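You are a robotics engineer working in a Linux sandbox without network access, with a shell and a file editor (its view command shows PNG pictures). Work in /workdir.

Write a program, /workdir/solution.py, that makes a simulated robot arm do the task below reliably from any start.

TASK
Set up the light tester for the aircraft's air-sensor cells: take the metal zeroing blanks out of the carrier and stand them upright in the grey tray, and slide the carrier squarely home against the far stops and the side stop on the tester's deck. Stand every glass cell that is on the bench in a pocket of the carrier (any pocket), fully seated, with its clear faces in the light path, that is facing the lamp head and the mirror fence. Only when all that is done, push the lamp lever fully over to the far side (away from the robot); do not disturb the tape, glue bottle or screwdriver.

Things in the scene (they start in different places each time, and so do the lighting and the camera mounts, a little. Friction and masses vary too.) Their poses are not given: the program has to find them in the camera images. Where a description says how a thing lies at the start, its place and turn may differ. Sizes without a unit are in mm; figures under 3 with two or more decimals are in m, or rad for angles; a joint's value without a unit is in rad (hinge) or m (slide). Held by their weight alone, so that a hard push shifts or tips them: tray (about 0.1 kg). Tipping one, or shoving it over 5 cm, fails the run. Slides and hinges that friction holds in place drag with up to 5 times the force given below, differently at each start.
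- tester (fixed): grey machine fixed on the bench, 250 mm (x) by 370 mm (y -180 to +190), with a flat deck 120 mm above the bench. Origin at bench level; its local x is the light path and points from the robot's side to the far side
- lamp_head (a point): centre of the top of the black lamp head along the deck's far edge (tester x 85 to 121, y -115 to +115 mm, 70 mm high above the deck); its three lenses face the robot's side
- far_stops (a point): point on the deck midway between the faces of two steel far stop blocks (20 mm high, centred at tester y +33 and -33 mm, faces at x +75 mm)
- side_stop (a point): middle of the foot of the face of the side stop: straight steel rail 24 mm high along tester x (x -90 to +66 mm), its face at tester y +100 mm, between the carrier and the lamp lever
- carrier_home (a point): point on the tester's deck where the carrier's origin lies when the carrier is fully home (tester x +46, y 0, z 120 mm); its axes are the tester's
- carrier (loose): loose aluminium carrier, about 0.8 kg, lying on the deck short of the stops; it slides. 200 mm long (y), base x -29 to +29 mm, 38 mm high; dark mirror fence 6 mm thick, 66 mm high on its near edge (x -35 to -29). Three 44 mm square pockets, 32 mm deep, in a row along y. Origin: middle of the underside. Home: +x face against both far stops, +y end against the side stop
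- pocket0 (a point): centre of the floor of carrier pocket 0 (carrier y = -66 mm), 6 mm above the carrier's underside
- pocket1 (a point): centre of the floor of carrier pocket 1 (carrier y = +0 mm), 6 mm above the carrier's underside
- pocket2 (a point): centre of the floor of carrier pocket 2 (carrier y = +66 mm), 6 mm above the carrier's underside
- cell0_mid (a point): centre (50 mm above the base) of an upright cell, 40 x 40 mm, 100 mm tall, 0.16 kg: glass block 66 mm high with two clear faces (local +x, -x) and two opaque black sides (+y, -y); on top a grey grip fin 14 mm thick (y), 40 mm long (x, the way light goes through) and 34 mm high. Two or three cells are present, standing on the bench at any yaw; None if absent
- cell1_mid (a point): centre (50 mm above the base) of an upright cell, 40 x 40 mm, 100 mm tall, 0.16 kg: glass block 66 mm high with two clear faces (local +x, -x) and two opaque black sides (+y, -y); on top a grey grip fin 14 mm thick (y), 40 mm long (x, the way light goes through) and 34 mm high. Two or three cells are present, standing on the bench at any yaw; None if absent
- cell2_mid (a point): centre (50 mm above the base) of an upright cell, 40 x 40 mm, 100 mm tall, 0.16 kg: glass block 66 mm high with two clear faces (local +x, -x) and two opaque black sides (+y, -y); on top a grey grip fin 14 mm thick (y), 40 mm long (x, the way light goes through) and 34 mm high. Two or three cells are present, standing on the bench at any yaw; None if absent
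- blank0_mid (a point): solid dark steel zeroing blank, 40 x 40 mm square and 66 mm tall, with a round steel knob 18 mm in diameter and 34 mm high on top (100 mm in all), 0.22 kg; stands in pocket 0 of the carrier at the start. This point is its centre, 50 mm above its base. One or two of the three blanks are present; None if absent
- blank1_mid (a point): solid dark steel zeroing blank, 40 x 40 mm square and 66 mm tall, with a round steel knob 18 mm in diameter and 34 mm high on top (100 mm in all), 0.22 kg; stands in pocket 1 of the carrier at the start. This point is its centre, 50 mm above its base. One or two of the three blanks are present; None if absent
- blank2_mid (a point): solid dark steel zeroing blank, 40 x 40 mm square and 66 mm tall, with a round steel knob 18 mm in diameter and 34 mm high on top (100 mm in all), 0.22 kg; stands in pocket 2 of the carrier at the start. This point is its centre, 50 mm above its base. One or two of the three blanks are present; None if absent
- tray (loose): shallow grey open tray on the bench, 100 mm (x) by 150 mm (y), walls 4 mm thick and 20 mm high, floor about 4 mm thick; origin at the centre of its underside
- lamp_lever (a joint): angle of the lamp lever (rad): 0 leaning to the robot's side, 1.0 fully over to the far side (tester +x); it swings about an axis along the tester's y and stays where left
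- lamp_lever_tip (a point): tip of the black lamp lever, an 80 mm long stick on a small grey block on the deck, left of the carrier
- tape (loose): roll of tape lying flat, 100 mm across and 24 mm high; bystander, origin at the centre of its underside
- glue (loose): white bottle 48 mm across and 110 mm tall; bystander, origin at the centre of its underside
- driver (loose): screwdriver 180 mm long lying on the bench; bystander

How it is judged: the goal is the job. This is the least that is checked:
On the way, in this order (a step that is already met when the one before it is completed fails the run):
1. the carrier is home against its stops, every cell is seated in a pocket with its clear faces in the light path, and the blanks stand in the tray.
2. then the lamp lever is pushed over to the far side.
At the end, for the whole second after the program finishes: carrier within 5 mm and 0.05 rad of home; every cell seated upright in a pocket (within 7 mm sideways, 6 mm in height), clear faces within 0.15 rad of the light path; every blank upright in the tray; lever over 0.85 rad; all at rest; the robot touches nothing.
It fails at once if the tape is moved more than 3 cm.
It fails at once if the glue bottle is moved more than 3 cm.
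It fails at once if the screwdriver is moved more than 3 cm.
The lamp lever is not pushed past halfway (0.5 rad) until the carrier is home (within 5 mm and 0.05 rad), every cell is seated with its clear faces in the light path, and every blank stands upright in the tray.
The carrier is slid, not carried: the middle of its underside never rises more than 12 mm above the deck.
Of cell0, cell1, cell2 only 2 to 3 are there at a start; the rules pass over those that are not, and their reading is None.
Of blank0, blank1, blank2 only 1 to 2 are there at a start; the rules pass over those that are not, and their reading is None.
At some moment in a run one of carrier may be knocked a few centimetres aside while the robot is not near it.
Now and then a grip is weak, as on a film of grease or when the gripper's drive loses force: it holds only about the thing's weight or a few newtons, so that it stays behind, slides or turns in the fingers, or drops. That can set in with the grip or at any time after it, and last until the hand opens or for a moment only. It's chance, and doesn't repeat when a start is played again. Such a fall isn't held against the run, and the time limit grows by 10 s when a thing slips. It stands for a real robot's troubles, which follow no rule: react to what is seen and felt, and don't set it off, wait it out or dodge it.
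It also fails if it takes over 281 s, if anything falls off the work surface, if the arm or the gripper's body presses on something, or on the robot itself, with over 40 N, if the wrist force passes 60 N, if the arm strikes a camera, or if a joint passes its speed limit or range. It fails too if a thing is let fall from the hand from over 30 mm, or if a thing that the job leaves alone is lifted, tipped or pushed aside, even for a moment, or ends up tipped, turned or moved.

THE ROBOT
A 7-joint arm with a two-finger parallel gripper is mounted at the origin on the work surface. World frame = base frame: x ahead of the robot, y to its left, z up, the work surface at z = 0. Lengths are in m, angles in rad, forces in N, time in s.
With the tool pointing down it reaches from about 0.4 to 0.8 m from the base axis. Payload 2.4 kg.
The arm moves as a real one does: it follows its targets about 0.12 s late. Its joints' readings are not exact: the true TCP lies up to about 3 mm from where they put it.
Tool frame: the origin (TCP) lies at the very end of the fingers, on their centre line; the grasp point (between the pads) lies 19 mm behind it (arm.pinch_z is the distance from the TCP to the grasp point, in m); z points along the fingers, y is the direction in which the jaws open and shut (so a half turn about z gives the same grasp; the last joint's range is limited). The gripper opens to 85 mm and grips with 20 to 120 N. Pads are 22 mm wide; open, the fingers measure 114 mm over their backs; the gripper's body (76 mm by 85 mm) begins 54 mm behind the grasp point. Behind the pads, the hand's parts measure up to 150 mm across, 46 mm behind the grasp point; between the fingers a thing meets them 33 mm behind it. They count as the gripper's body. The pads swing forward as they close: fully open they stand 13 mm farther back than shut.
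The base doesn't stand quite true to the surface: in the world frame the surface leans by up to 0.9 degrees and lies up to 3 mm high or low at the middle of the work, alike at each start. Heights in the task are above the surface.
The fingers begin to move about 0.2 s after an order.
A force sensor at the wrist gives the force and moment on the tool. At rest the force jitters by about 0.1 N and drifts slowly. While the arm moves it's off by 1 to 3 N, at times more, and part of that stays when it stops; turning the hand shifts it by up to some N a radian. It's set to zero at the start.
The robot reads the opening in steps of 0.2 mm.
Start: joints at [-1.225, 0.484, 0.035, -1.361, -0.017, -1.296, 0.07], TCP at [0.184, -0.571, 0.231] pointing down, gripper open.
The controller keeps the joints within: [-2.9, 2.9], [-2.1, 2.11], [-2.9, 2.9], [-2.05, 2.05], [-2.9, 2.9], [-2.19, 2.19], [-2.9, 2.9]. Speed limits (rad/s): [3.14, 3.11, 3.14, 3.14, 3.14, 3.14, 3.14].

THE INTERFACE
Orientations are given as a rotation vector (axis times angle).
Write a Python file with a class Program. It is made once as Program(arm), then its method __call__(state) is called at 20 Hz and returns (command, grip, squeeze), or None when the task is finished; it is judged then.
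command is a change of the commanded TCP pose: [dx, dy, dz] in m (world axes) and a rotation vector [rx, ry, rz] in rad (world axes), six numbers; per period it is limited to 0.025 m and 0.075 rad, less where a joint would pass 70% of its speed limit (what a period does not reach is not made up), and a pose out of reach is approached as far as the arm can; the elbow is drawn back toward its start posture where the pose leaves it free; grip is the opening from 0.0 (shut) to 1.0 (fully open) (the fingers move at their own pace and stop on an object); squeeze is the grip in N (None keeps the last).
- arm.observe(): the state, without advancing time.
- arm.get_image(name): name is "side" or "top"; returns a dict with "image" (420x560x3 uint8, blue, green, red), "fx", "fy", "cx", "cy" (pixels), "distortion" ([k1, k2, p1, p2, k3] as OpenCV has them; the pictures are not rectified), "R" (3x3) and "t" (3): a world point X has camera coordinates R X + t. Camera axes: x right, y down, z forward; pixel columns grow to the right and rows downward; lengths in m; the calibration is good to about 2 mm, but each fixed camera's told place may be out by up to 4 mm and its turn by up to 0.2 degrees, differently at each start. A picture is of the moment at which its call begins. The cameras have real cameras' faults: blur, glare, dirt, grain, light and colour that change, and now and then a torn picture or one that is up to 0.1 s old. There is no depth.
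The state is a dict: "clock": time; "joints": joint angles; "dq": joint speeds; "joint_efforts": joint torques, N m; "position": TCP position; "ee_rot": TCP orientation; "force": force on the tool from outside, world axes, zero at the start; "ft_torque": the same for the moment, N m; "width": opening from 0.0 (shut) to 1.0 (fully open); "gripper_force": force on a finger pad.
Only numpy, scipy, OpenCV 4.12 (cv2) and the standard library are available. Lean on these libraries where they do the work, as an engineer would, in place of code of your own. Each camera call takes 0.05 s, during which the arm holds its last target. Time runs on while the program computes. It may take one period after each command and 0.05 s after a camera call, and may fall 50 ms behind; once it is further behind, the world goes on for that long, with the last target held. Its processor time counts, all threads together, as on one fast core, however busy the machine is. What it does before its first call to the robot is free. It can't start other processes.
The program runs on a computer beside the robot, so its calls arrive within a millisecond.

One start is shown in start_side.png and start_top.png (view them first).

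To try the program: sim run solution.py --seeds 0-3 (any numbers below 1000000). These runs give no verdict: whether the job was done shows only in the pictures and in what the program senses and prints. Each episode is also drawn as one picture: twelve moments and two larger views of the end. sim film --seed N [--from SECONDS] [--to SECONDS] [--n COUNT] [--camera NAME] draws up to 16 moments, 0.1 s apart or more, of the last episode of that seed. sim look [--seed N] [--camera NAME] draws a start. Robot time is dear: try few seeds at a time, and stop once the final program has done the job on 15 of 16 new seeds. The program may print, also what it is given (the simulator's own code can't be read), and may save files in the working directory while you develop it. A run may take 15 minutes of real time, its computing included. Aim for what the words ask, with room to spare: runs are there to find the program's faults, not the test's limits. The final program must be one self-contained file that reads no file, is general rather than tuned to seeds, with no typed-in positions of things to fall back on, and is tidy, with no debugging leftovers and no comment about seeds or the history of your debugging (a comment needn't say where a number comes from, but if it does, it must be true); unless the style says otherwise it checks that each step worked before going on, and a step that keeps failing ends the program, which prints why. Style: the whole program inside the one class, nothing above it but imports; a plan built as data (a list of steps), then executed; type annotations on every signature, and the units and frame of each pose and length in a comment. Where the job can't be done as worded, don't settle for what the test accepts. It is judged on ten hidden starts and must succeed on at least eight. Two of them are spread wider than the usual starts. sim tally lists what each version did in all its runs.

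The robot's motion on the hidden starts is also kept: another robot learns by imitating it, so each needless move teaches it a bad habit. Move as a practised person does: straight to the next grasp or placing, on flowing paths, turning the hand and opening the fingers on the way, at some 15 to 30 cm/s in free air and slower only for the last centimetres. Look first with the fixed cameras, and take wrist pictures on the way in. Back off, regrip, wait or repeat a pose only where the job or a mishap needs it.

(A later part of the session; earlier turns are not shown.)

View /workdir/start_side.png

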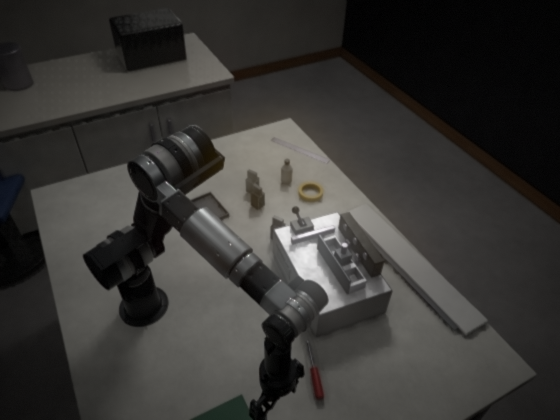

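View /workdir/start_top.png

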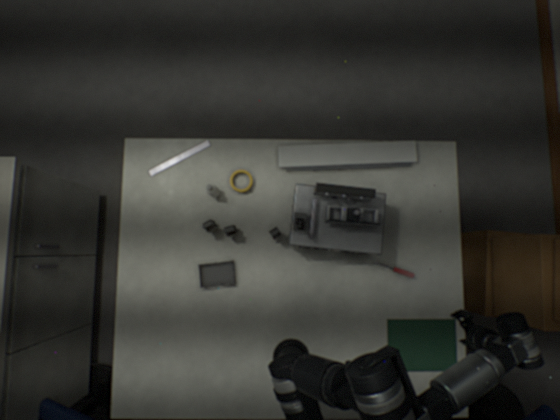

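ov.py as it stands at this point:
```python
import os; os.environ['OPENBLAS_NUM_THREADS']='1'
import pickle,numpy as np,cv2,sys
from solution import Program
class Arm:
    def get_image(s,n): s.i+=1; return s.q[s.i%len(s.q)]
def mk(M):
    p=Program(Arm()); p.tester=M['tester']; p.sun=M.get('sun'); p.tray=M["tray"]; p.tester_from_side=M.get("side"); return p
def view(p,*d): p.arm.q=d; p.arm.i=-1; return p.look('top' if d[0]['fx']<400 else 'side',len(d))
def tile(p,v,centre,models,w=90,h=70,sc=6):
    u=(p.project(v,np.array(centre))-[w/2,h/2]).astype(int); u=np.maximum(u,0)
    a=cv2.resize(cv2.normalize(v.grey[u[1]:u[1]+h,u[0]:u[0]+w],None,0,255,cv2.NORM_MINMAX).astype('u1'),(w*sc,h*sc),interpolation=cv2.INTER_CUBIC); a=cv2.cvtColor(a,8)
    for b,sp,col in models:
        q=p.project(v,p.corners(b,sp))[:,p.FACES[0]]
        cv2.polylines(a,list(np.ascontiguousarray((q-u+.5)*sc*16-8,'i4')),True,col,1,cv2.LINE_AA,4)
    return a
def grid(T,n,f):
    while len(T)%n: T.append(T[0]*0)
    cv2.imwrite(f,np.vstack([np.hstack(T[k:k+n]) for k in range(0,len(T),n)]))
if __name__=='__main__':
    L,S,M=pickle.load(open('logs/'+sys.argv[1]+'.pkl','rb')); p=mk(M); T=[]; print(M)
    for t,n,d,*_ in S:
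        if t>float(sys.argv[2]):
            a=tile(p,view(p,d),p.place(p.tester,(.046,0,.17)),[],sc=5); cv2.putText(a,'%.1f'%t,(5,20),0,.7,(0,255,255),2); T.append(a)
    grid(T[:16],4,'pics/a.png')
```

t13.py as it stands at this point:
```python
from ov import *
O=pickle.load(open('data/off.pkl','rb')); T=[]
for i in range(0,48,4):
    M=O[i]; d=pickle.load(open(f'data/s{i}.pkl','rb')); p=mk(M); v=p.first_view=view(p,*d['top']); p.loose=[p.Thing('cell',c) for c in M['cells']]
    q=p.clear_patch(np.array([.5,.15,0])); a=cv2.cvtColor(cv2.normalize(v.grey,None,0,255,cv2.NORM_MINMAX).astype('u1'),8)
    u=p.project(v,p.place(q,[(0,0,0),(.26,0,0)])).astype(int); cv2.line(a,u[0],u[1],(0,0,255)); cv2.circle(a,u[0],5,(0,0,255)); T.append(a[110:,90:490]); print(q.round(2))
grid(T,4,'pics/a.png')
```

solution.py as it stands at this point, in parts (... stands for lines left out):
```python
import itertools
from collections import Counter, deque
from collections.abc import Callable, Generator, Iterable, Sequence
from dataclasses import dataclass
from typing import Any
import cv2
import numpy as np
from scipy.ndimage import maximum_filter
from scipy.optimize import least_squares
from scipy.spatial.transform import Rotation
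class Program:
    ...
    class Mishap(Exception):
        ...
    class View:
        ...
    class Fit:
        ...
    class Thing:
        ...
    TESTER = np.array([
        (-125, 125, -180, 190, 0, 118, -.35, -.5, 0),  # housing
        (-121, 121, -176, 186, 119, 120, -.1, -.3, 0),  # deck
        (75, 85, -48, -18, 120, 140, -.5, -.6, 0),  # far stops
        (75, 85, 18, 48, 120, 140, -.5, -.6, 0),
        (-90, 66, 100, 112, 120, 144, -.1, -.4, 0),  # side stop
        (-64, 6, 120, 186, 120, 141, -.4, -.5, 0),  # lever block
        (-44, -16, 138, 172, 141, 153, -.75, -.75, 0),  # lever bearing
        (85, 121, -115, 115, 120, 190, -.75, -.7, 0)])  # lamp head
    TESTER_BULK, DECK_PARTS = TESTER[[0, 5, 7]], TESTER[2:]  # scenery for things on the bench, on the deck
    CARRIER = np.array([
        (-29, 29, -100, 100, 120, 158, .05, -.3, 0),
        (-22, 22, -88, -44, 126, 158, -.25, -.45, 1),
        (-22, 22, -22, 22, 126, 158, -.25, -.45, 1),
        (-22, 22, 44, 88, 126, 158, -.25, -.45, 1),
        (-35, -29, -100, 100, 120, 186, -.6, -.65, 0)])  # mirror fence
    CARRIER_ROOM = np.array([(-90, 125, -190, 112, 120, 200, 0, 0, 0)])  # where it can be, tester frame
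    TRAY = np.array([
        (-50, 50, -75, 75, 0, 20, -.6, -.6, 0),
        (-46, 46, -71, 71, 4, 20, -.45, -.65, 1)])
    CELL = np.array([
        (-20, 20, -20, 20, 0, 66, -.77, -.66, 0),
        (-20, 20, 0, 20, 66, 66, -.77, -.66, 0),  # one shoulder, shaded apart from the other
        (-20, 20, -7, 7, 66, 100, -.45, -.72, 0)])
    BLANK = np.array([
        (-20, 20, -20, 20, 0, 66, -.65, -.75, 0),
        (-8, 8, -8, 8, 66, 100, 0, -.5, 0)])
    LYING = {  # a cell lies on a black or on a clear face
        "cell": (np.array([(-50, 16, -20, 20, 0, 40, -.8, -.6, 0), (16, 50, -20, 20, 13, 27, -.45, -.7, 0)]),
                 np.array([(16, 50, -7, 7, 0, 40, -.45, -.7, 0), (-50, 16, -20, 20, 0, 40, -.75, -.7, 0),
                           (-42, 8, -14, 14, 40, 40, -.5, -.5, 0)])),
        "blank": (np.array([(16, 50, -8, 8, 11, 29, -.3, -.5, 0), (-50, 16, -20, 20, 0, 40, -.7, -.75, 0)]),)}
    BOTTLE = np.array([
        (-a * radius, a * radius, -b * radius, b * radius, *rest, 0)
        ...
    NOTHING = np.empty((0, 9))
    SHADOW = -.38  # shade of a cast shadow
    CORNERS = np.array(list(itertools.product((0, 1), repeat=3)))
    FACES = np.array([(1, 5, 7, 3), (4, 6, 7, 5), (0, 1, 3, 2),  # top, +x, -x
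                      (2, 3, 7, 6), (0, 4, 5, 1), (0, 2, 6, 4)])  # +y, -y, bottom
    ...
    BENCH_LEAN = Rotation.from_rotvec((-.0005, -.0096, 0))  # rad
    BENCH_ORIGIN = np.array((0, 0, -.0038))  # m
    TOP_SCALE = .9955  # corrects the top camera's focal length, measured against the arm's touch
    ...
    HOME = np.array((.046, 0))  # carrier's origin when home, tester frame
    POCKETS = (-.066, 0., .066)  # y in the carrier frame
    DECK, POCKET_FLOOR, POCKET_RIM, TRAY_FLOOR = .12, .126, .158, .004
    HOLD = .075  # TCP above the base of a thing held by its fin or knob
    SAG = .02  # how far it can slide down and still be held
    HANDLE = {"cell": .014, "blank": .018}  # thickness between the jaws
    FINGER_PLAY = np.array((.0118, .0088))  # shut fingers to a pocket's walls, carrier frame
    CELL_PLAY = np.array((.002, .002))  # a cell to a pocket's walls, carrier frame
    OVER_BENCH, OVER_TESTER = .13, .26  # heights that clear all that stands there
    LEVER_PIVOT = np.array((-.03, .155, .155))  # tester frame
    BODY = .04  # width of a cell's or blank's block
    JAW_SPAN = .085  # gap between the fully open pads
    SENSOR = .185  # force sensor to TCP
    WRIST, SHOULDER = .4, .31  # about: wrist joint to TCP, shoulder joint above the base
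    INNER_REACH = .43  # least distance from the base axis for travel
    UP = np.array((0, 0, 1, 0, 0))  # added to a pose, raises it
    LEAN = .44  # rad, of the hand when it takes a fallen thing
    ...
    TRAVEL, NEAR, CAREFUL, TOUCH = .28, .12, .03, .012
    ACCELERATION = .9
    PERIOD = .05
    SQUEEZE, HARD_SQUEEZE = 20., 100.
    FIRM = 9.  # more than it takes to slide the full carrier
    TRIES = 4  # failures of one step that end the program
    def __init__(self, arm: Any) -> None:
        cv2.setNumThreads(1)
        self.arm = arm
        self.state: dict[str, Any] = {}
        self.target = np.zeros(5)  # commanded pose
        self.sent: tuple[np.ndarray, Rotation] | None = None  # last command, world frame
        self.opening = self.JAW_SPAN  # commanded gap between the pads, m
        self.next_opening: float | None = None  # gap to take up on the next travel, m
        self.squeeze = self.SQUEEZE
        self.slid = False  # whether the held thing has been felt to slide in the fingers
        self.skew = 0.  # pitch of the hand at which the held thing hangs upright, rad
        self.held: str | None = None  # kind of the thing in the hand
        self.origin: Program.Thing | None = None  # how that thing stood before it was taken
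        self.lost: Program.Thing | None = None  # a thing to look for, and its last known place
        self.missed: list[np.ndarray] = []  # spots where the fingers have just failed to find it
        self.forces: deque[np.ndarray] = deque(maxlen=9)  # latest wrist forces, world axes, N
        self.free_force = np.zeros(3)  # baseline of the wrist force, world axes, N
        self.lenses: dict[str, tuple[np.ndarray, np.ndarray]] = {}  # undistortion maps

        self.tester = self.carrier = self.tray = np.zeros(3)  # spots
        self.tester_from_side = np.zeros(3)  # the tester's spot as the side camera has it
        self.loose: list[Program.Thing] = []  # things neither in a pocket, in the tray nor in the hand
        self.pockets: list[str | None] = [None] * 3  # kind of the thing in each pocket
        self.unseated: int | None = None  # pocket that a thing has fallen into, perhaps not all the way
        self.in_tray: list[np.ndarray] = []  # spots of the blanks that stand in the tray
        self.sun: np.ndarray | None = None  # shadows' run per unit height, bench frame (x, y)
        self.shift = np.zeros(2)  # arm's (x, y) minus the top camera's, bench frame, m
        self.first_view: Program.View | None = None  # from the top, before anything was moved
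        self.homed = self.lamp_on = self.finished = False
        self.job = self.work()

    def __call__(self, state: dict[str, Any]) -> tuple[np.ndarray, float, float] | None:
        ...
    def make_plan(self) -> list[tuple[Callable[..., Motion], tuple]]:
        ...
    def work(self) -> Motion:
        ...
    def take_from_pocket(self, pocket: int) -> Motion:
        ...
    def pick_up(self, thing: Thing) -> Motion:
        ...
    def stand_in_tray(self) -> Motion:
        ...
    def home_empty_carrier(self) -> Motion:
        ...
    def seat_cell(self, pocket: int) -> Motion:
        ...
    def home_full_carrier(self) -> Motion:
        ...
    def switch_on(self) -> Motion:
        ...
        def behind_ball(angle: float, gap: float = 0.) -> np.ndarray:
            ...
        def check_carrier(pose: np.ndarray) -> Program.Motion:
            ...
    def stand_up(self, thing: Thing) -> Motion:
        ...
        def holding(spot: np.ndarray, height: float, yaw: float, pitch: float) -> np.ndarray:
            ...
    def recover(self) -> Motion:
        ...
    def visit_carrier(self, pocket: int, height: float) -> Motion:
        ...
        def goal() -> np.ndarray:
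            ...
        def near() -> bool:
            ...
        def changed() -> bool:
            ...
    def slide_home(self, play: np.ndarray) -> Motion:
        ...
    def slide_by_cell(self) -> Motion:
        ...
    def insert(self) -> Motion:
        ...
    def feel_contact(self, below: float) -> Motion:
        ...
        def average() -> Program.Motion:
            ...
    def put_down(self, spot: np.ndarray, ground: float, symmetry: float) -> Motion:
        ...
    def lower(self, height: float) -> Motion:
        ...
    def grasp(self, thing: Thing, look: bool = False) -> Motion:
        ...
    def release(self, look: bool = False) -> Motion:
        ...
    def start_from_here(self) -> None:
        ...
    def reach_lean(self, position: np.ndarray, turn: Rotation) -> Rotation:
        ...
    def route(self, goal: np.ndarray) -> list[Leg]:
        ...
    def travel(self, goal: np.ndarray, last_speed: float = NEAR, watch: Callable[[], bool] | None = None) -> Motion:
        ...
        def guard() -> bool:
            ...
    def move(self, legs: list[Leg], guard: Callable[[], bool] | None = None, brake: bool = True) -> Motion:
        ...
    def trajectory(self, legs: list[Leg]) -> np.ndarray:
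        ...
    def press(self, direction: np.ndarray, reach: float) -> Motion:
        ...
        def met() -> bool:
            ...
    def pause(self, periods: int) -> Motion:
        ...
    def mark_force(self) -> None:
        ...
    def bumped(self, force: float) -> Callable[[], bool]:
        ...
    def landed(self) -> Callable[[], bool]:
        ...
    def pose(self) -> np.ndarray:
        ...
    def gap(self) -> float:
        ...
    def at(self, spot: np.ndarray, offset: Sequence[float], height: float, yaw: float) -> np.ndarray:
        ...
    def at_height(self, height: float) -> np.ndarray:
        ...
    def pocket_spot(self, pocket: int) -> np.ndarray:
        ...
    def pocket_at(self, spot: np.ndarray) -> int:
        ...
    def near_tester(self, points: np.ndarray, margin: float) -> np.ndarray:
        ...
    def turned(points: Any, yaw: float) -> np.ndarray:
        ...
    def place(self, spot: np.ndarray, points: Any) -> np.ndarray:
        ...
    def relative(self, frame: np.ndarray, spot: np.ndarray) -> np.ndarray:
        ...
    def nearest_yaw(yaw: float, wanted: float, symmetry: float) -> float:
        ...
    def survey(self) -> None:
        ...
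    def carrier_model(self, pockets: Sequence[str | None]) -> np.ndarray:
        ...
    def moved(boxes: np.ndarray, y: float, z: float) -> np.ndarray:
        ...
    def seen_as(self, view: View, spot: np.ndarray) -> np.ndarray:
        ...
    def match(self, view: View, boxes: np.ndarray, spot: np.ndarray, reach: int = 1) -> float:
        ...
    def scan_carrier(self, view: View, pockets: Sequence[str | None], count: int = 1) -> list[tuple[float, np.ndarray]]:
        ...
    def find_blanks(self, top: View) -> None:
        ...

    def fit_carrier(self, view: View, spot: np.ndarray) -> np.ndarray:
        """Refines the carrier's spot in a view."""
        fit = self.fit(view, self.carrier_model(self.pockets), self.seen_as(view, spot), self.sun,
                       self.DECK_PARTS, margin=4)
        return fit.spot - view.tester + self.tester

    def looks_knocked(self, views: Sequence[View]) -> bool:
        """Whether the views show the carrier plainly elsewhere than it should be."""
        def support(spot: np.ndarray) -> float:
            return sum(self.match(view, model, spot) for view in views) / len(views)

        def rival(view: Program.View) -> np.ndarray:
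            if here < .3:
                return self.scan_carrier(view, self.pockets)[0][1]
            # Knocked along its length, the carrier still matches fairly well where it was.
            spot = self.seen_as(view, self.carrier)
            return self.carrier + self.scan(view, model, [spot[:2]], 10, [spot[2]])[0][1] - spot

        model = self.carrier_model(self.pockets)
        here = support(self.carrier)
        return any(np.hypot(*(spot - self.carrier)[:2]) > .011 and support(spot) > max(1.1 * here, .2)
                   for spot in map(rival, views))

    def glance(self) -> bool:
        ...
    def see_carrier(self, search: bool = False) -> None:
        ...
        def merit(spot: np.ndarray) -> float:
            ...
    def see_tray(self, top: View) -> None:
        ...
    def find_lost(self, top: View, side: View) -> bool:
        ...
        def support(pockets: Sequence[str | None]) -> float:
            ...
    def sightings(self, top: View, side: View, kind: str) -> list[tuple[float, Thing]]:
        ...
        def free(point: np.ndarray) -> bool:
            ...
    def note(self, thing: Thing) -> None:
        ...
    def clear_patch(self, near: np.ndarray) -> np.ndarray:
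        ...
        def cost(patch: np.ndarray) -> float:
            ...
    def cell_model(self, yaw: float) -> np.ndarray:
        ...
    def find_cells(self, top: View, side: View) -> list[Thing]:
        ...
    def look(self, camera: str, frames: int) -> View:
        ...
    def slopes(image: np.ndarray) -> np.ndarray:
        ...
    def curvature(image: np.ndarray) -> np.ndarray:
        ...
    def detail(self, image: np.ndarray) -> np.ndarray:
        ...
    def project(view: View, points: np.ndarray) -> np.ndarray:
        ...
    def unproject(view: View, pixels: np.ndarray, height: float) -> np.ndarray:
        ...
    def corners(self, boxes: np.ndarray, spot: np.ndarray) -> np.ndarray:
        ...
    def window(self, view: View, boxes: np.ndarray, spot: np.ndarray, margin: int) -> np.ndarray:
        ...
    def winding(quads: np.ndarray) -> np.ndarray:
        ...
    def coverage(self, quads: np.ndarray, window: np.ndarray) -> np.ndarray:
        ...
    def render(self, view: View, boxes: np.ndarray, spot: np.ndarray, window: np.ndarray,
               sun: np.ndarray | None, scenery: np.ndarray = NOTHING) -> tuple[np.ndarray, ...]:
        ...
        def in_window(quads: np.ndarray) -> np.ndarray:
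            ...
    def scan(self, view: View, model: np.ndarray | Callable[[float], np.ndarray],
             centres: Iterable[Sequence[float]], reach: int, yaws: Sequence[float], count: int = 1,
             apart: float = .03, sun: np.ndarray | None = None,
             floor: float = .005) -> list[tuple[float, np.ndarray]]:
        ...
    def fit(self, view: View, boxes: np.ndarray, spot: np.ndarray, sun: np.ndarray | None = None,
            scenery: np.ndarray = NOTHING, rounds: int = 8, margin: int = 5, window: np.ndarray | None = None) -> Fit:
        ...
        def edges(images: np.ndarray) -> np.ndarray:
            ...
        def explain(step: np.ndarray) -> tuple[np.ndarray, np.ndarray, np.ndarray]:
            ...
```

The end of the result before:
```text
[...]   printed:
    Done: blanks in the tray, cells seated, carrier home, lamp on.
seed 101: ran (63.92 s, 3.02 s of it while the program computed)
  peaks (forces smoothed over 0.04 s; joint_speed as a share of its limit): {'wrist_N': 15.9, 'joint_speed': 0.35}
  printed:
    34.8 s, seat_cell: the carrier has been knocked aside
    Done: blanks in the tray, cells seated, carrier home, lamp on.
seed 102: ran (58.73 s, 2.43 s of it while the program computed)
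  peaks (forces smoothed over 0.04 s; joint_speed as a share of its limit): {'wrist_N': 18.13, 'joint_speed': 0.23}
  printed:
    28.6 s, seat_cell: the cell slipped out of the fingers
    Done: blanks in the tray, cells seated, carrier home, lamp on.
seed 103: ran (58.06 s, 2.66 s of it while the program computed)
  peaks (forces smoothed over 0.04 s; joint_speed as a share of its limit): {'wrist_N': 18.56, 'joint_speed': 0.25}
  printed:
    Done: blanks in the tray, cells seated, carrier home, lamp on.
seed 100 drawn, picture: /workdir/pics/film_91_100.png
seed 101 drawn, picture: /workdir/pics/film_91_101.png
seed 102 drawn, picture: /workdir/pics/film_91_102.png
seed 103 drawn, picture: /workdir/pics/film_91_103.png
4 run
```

```bash
cd /workdir && cat > ends.py <<'E'
import cv2,sys,glob,os,numpy as np
T=[]
for s in sys.argv[1:]:
    f=max(glob.glob(f'pics/film_*_{s}.png'),key=os.path.getmtime); a=cv2.imread(f)[-450:]
    t=np.hstack([cv2.resize(x,(600,480),interpolation=cv2.INTER_CUBIC) for x in(a[130:290,200:400],a[140:332,790:1030])]); t=np.clip(t*(230/np.percentile(t,97)),0,255).astype('u1'); cv2.putText(t,s,(5,25),0,.9,(0,0,255),2); T.append(cv2.resize(t,None,fx=.8,fy=.8,interpolation=cv2.INTER_AREA))
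cv2.imwrite('pics/a.png',np.vstack([np.hstack(T[k:k+2]) for k in range(0,len(T),2)]))
E
python3 ends.py 100 101 102 103; sim film --seed 101 --from 24 --to 46 --n 16 --camera side
```

View /workdir/pics/a.png

```text
picture: /workdir/pics/part_4_101.png
```

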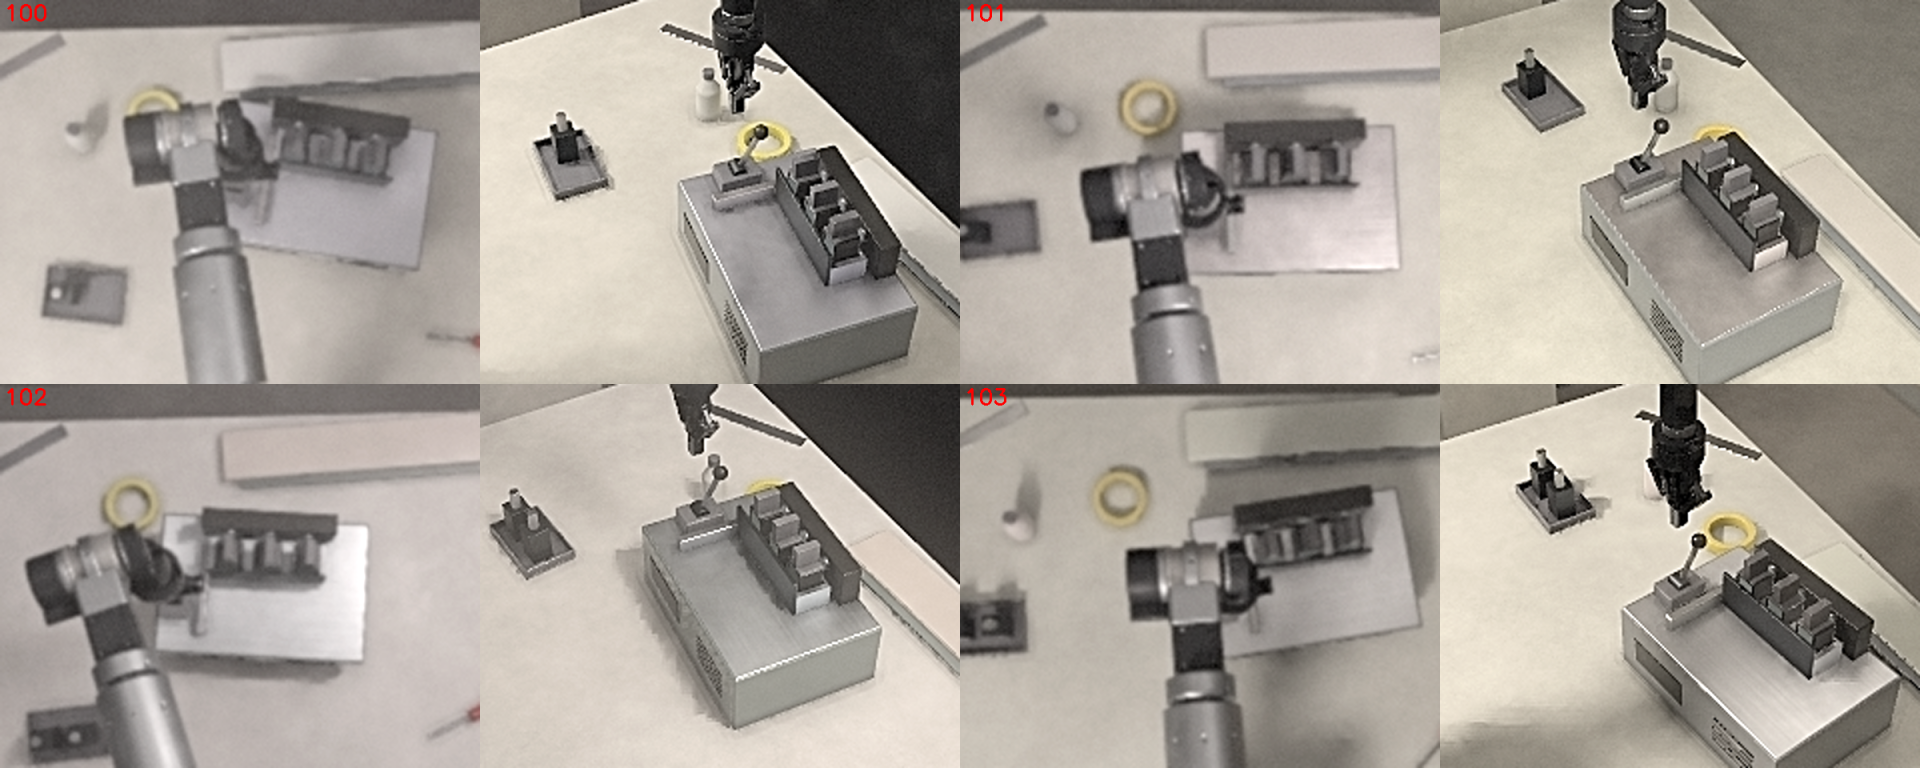

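View /workdir/pics/part_4_101.png

```bash
cd /workdir && python3 mkdev.py && sim run dev.py --seeds 101
```

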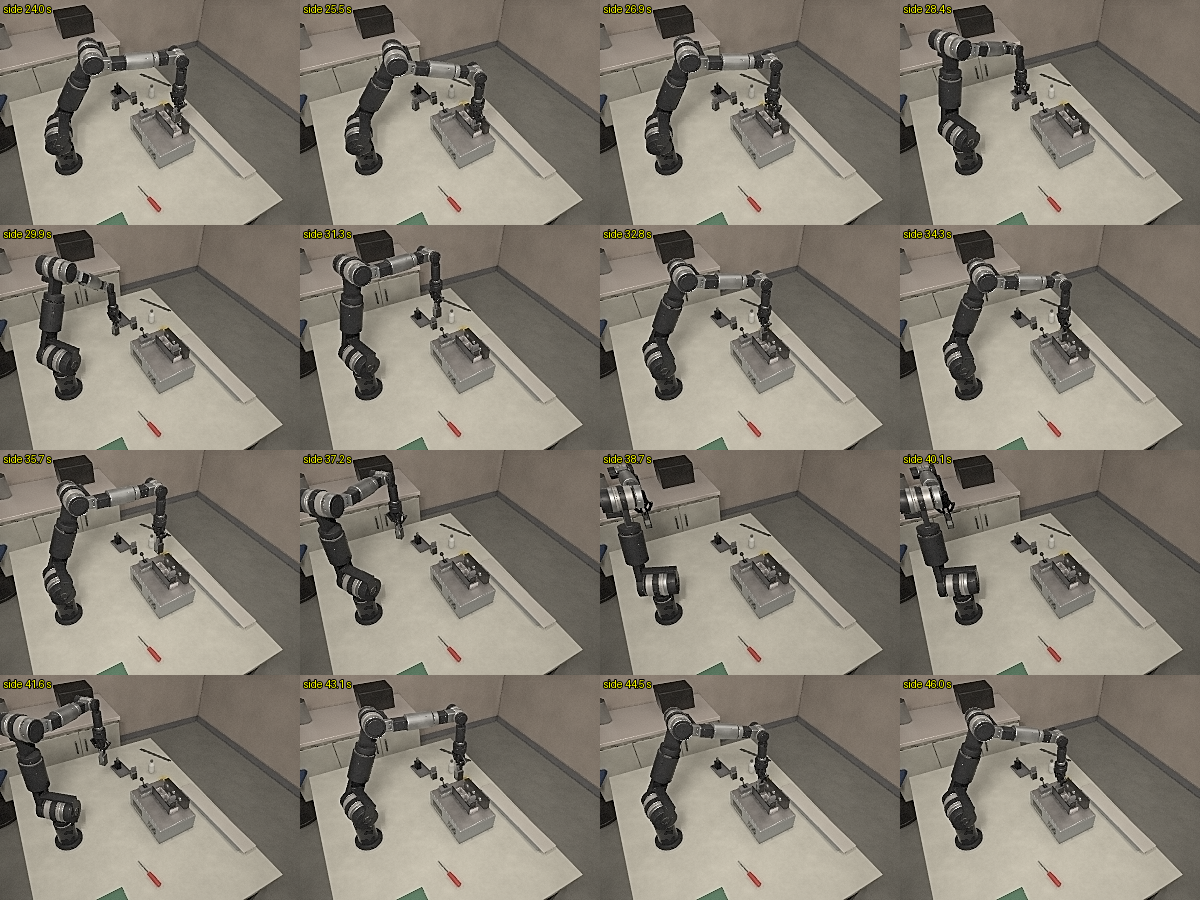

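```text
seed 101: ran (64.45 s, 5.85 s of it while the program computed)
  peaks (forces smoothed over 0.04 s; joint_speed as a share of its limit): {'wrist_N': 15.85, 'joint_speed': 0.35}
  printed:
      0.0 tester [571.3 -92.8  27.9] [None, 'blank', None] cells [[581.0, 216.0, 2077.0], [431.0, 318.0, 293.0], [576.0, 321.0, 8.0]] side-top [-1.  -6.6]
      10.6 release blank z 85.5 
      10.6 carrier [ -0.2 -27.1 -35.7]
      17.5 home felt [-1.9 -2.7] prior [-0.3 -2. ]
      25.6 release cell z 200.7 
      33.9 release cell z 201.0 
      36.6 looks knocked 2
      39.5 looks knocked 1
      39.5 looks knocked 2
      42.6 rim [13.2  2.2]
      43.8 rim [13.5 -2.7]
      43.8 looks knocked 1
    43.8 s, seat_cell: the carrier has been knocked aside
      52.0 looks knocked 1
      52.0 looks knocked 2
      52.0 carrier [32.   2.1  7. ]
      57.8 home felt [-1.7 -1.5] prior [-1.9 -2.7]
      57.8 release None z 201.4 
    Done: blanks in the tray, cells seated, carrier home, lamp on.
    log /workdir/logs/24513_77.pkl
seed 101 drawn, picture: /workdir/pics/film_92_101.png
1 run
```

```bash
cd /workdir && python3 - <<'E'
exec(open('ed.py').read())
rep('''    def looks_knocked(''','''    def off_home(self, side: View) -> np.ndarray:
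        """How far the carrier has moved (bench x, y in m) since it was felt to be home, from the
        shift of its fence and its near end in the side view."""
        reach, spot = 8, self.seen_as(side, self.carrier)
        left, top, right, bottom = window = self.window(side, self.CARRIER_FRONT, spot, 3)
        mask = cv2.dilate(self.render(side, self.CARRIER_FRONT, spot, window, None)[2], np.ones((5, 5)))
        template = self.home_view.detail[top:bottom, left:right] * mask[..., None]
        patch = side.detail[top - reach:bottom + reach, left - reach:right + reach]
        scores = cv2.resize(cv2.matchTemplate(patch, template, cv2.TM_CCORR), None, fx=5, fy=5,
                            interpolation=cv2.INTER_CUBIC)
        shift = (np.array(cv2.minMaxLoc(scores)[3]) - 2) / 5 - reach
        pixel = self.project(side, np.r_[spot[:2], self.POCKET_RIM])
        before, after = self.unproject(side, np.array((pixel, pixel + shift)), self.POCKET_RIM)
        return after - before

    def looks_knocked(''')
rep('''    CARRIER_ROOM =''','''    CARRIER_FRONT = np.array([(-29, 29, -100, -98, 120, 158, 0, 0, 0), CARRIER[-1]])  # what cells never hide
    CARRIER_ROOM =''')
rep('''        self.homed = self.lamp_on =''','''        self.home_view: Program.View | None = None  # from the side, when the carrier was felt home
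        self.homed = self.lamp_on =''')
save()
E
cat > t18.py <<'E'
from ov import *
import glob
for f in sorted(glob.glob('logs/2*.pkl')):
    L,S,M=pickle.load(open(f,'rb')); p=mk(M); p.carrier=np.r_[p.place(p.tester,p.HOME),p.tester[2]]
    Q=[s for s in S if s[1]=='side' and s[4]]
    if len(Q)<2: continue
    p.home_view=view(p,Q[0][2]); print(f[5:-4],' '.join('%.0f:%+.1f,%+.1f'%(s[0],*p.turned(p.off_home(view(p,s[2])),-p.tester[2])*1e3) for s in Q[1:11]))
E
python3 t18.py
```

```text
22851_146 30:+0.0,+0.0 37:+0.0,+0.0 40:+0.0,+0.0 47:+0.0,+0.0 50:+0.1,-1.1
22851_157 22:+0.3,+0.8 29:+0.3,+0.8 32:+0.1,+1.9 38:+0.3,+0.8 41:+0.7,+1.7
22851_596 29:+0.0,+0.0 37:-0.2,-1.9 40:-0.2,-1.9 48:+0.2,-1.1 50:+0.4,-2.1 56:-0.2,-1.9 59:-0.2,-1.9
22851_713 34:+0.2,-0.9 43:+0.7,-1.2 46:+0.7,-1.2 54:+1.1,-0.5 57:+1.1,-0.5 63:+1.1,-0.5 67:+1.1,-0.5
22893_857 29:+1.0,+0.3 36:+1.0,+0.3 39:+1.0,+0.3 46:+1.6,-0.0 49:+1.6,-0.0
22901_640 23:+0.0,+0.0 30:-0.0,-1.0 32:-0.0,-1.0 38:-0.0,-1.0 41:-0.0,-1.0
22910_965 30:+1.3,+1.4 37:+0.3,+0.8 39:+1.3,+1.4 46:+1.3,+1.4 49:+1.9,+1.2
22917_644 24:+0.0,+0.0 32:-4.4,-0.6 34:-4.4,-0.6 43:-2.5,-1.1 46:-2.5,-1.1 46:-2.5,-1.1 54:-1.0,+1.2 57:-1.0,+1.2
23463_593 23:+0.3,-1.0 29:+0.1,+1.9 32:+0.1,+1.9 37:+0.3,+0.8 40:+0.3,+0.8 44:+0.3,+0.8 47:+0.7,+1.7
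23463_768 41:+0.0,+0.0 46:+0.0,+0.0 49:+0.0,+0.0 54:+0.0,+0.0 57:+0.0,+0.0
23463_83 31:+0.0,+0.0 31:+0.0,+0.0 54:+0.2,-1.1 60:+0.0,+0.0 64:+0.2,-1.1 70:+0.2,-1.1 73:+0.2,-1.1 78:+0.2,-1.1 81:+0.2,-1.1 86:-0.2,-1.9
23604_208 26:+0.3,-1.0 35:-3.1,-0.9 35:-3.1,-0.9 47:-3.1,-0.9 47:-3.1,-0.9 58:-3.1,-0.9 58:-3.1,-0.9 70:-3.1,-0.9 70:-3.1,-0.9
23604_624 24:+0.0,+0.0 27:-0.0,-2.1 27:-0.0,-2.1 39:-0.0,-2.1 39:-0.0,-2.1 45:-0.0,-2.1 47:-30.5,-23.5 47:-30.5,-23.5
23604_989 29:+1.0,+0.3 33:+0.5,-0.4 33:+0.5,-0.4 44:+0.5,-0.4 44:+0.5,-0.4 54:+0.5,-0.4 54:+0.5,-1.4 65:+0.5,-1.4 65:+0.5,-1.4
23914_175 27:+0.3,+0.9 27:+0.3,+0.9 33:-3.1,-0.9 37:-3.1,-0.9 37:-3.1,-0.9 43:-3.1,-0.9 48:-3.1,-0.9 48:-3.1,-0.9 54:-3.1,-0.9 58:-3.1,-0.9
23914_22 29:+1.0,+0.3 34:+0.5,-0.4 34:+0.5,-0.4 40:+0.5,-0.4 49:+0.0,-1.0 51:+0.5,-0.4 57:+1.0,+0.3 60:+1.0,+0.3
23914_401 37:+0.0,+0.0 41:-0.0,-1.0 44:-0.0,-1.0 48:-23.0,-19.2 61:+0.5,-1.4 64:-0.0,-1.0
24166_369 22:+0.1,-1.1 28:+0.1,-1.1 31:+0.1,-1.1 36:+0.1,-1.1 39:-18.1,-7.7 39:-18.1,-7.7 49:+0.6,-0.3 52:+0.6,-0.3
24166_531 30:+0.2,-1.0 37:-0.2,+1.0 40:+0.2,-1.0 45:+0.0,+0.0 48:-0.4,-0.8
24166_646 23:+0.0,-1.0 28:+0.0,-1.0 31:+0.0,-1.0 36:+0.0,-1.0 39:+0.0,-1.0
24166_689 33:-0.4,-0.8 39:+0.0,+0.0 41:-0.4,-0.8 46:-0.4,-0.8 49:-0.4,-0.8
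24261_10 60:+0.0,+0.0 66:+0.0,+0.0 69:+0.0,+0.0 73:-0.4,-0.8 76:+0.1,-1.1
24261_269 83:+0.2,-0.9 89:+0.2,-0.9 93:+0.2,-0.9 98:+0.2,-0.9 100:+0.2,-0.9 105:+0.2,-0.9 108:+0.2,-0.9
24261_659 24:+0.1,+1.9 24:+0.1,+1.9 30:+0.1,+1.9 33:+0.1,+1.9 38:+0.3,+0.8 41:+0.1,+1.9 45:+0.7,+1.7 49:+0.7,+1.7
24261_721 32:+0.0,+0.0 32:+0.0,+0.0 43:+0.4,+0.8 43:+0.4,+0.8 55:+0.0,+0.0 55:+0.4,+0.8 66:+0.4,+0.8 66:+0.4,+0.8
24513_77 23:-0.1,+1.1 29:+0.4,+1.8 31:+0.5,+0.8 37:-14.2,+0.6 40:-14.2,+0.6 40:-14.2,+0.6 44:-14.2,+0.6 48:-14.2,+0.6 48:-14.2,+0.6 52:-14.1,-0.5
```

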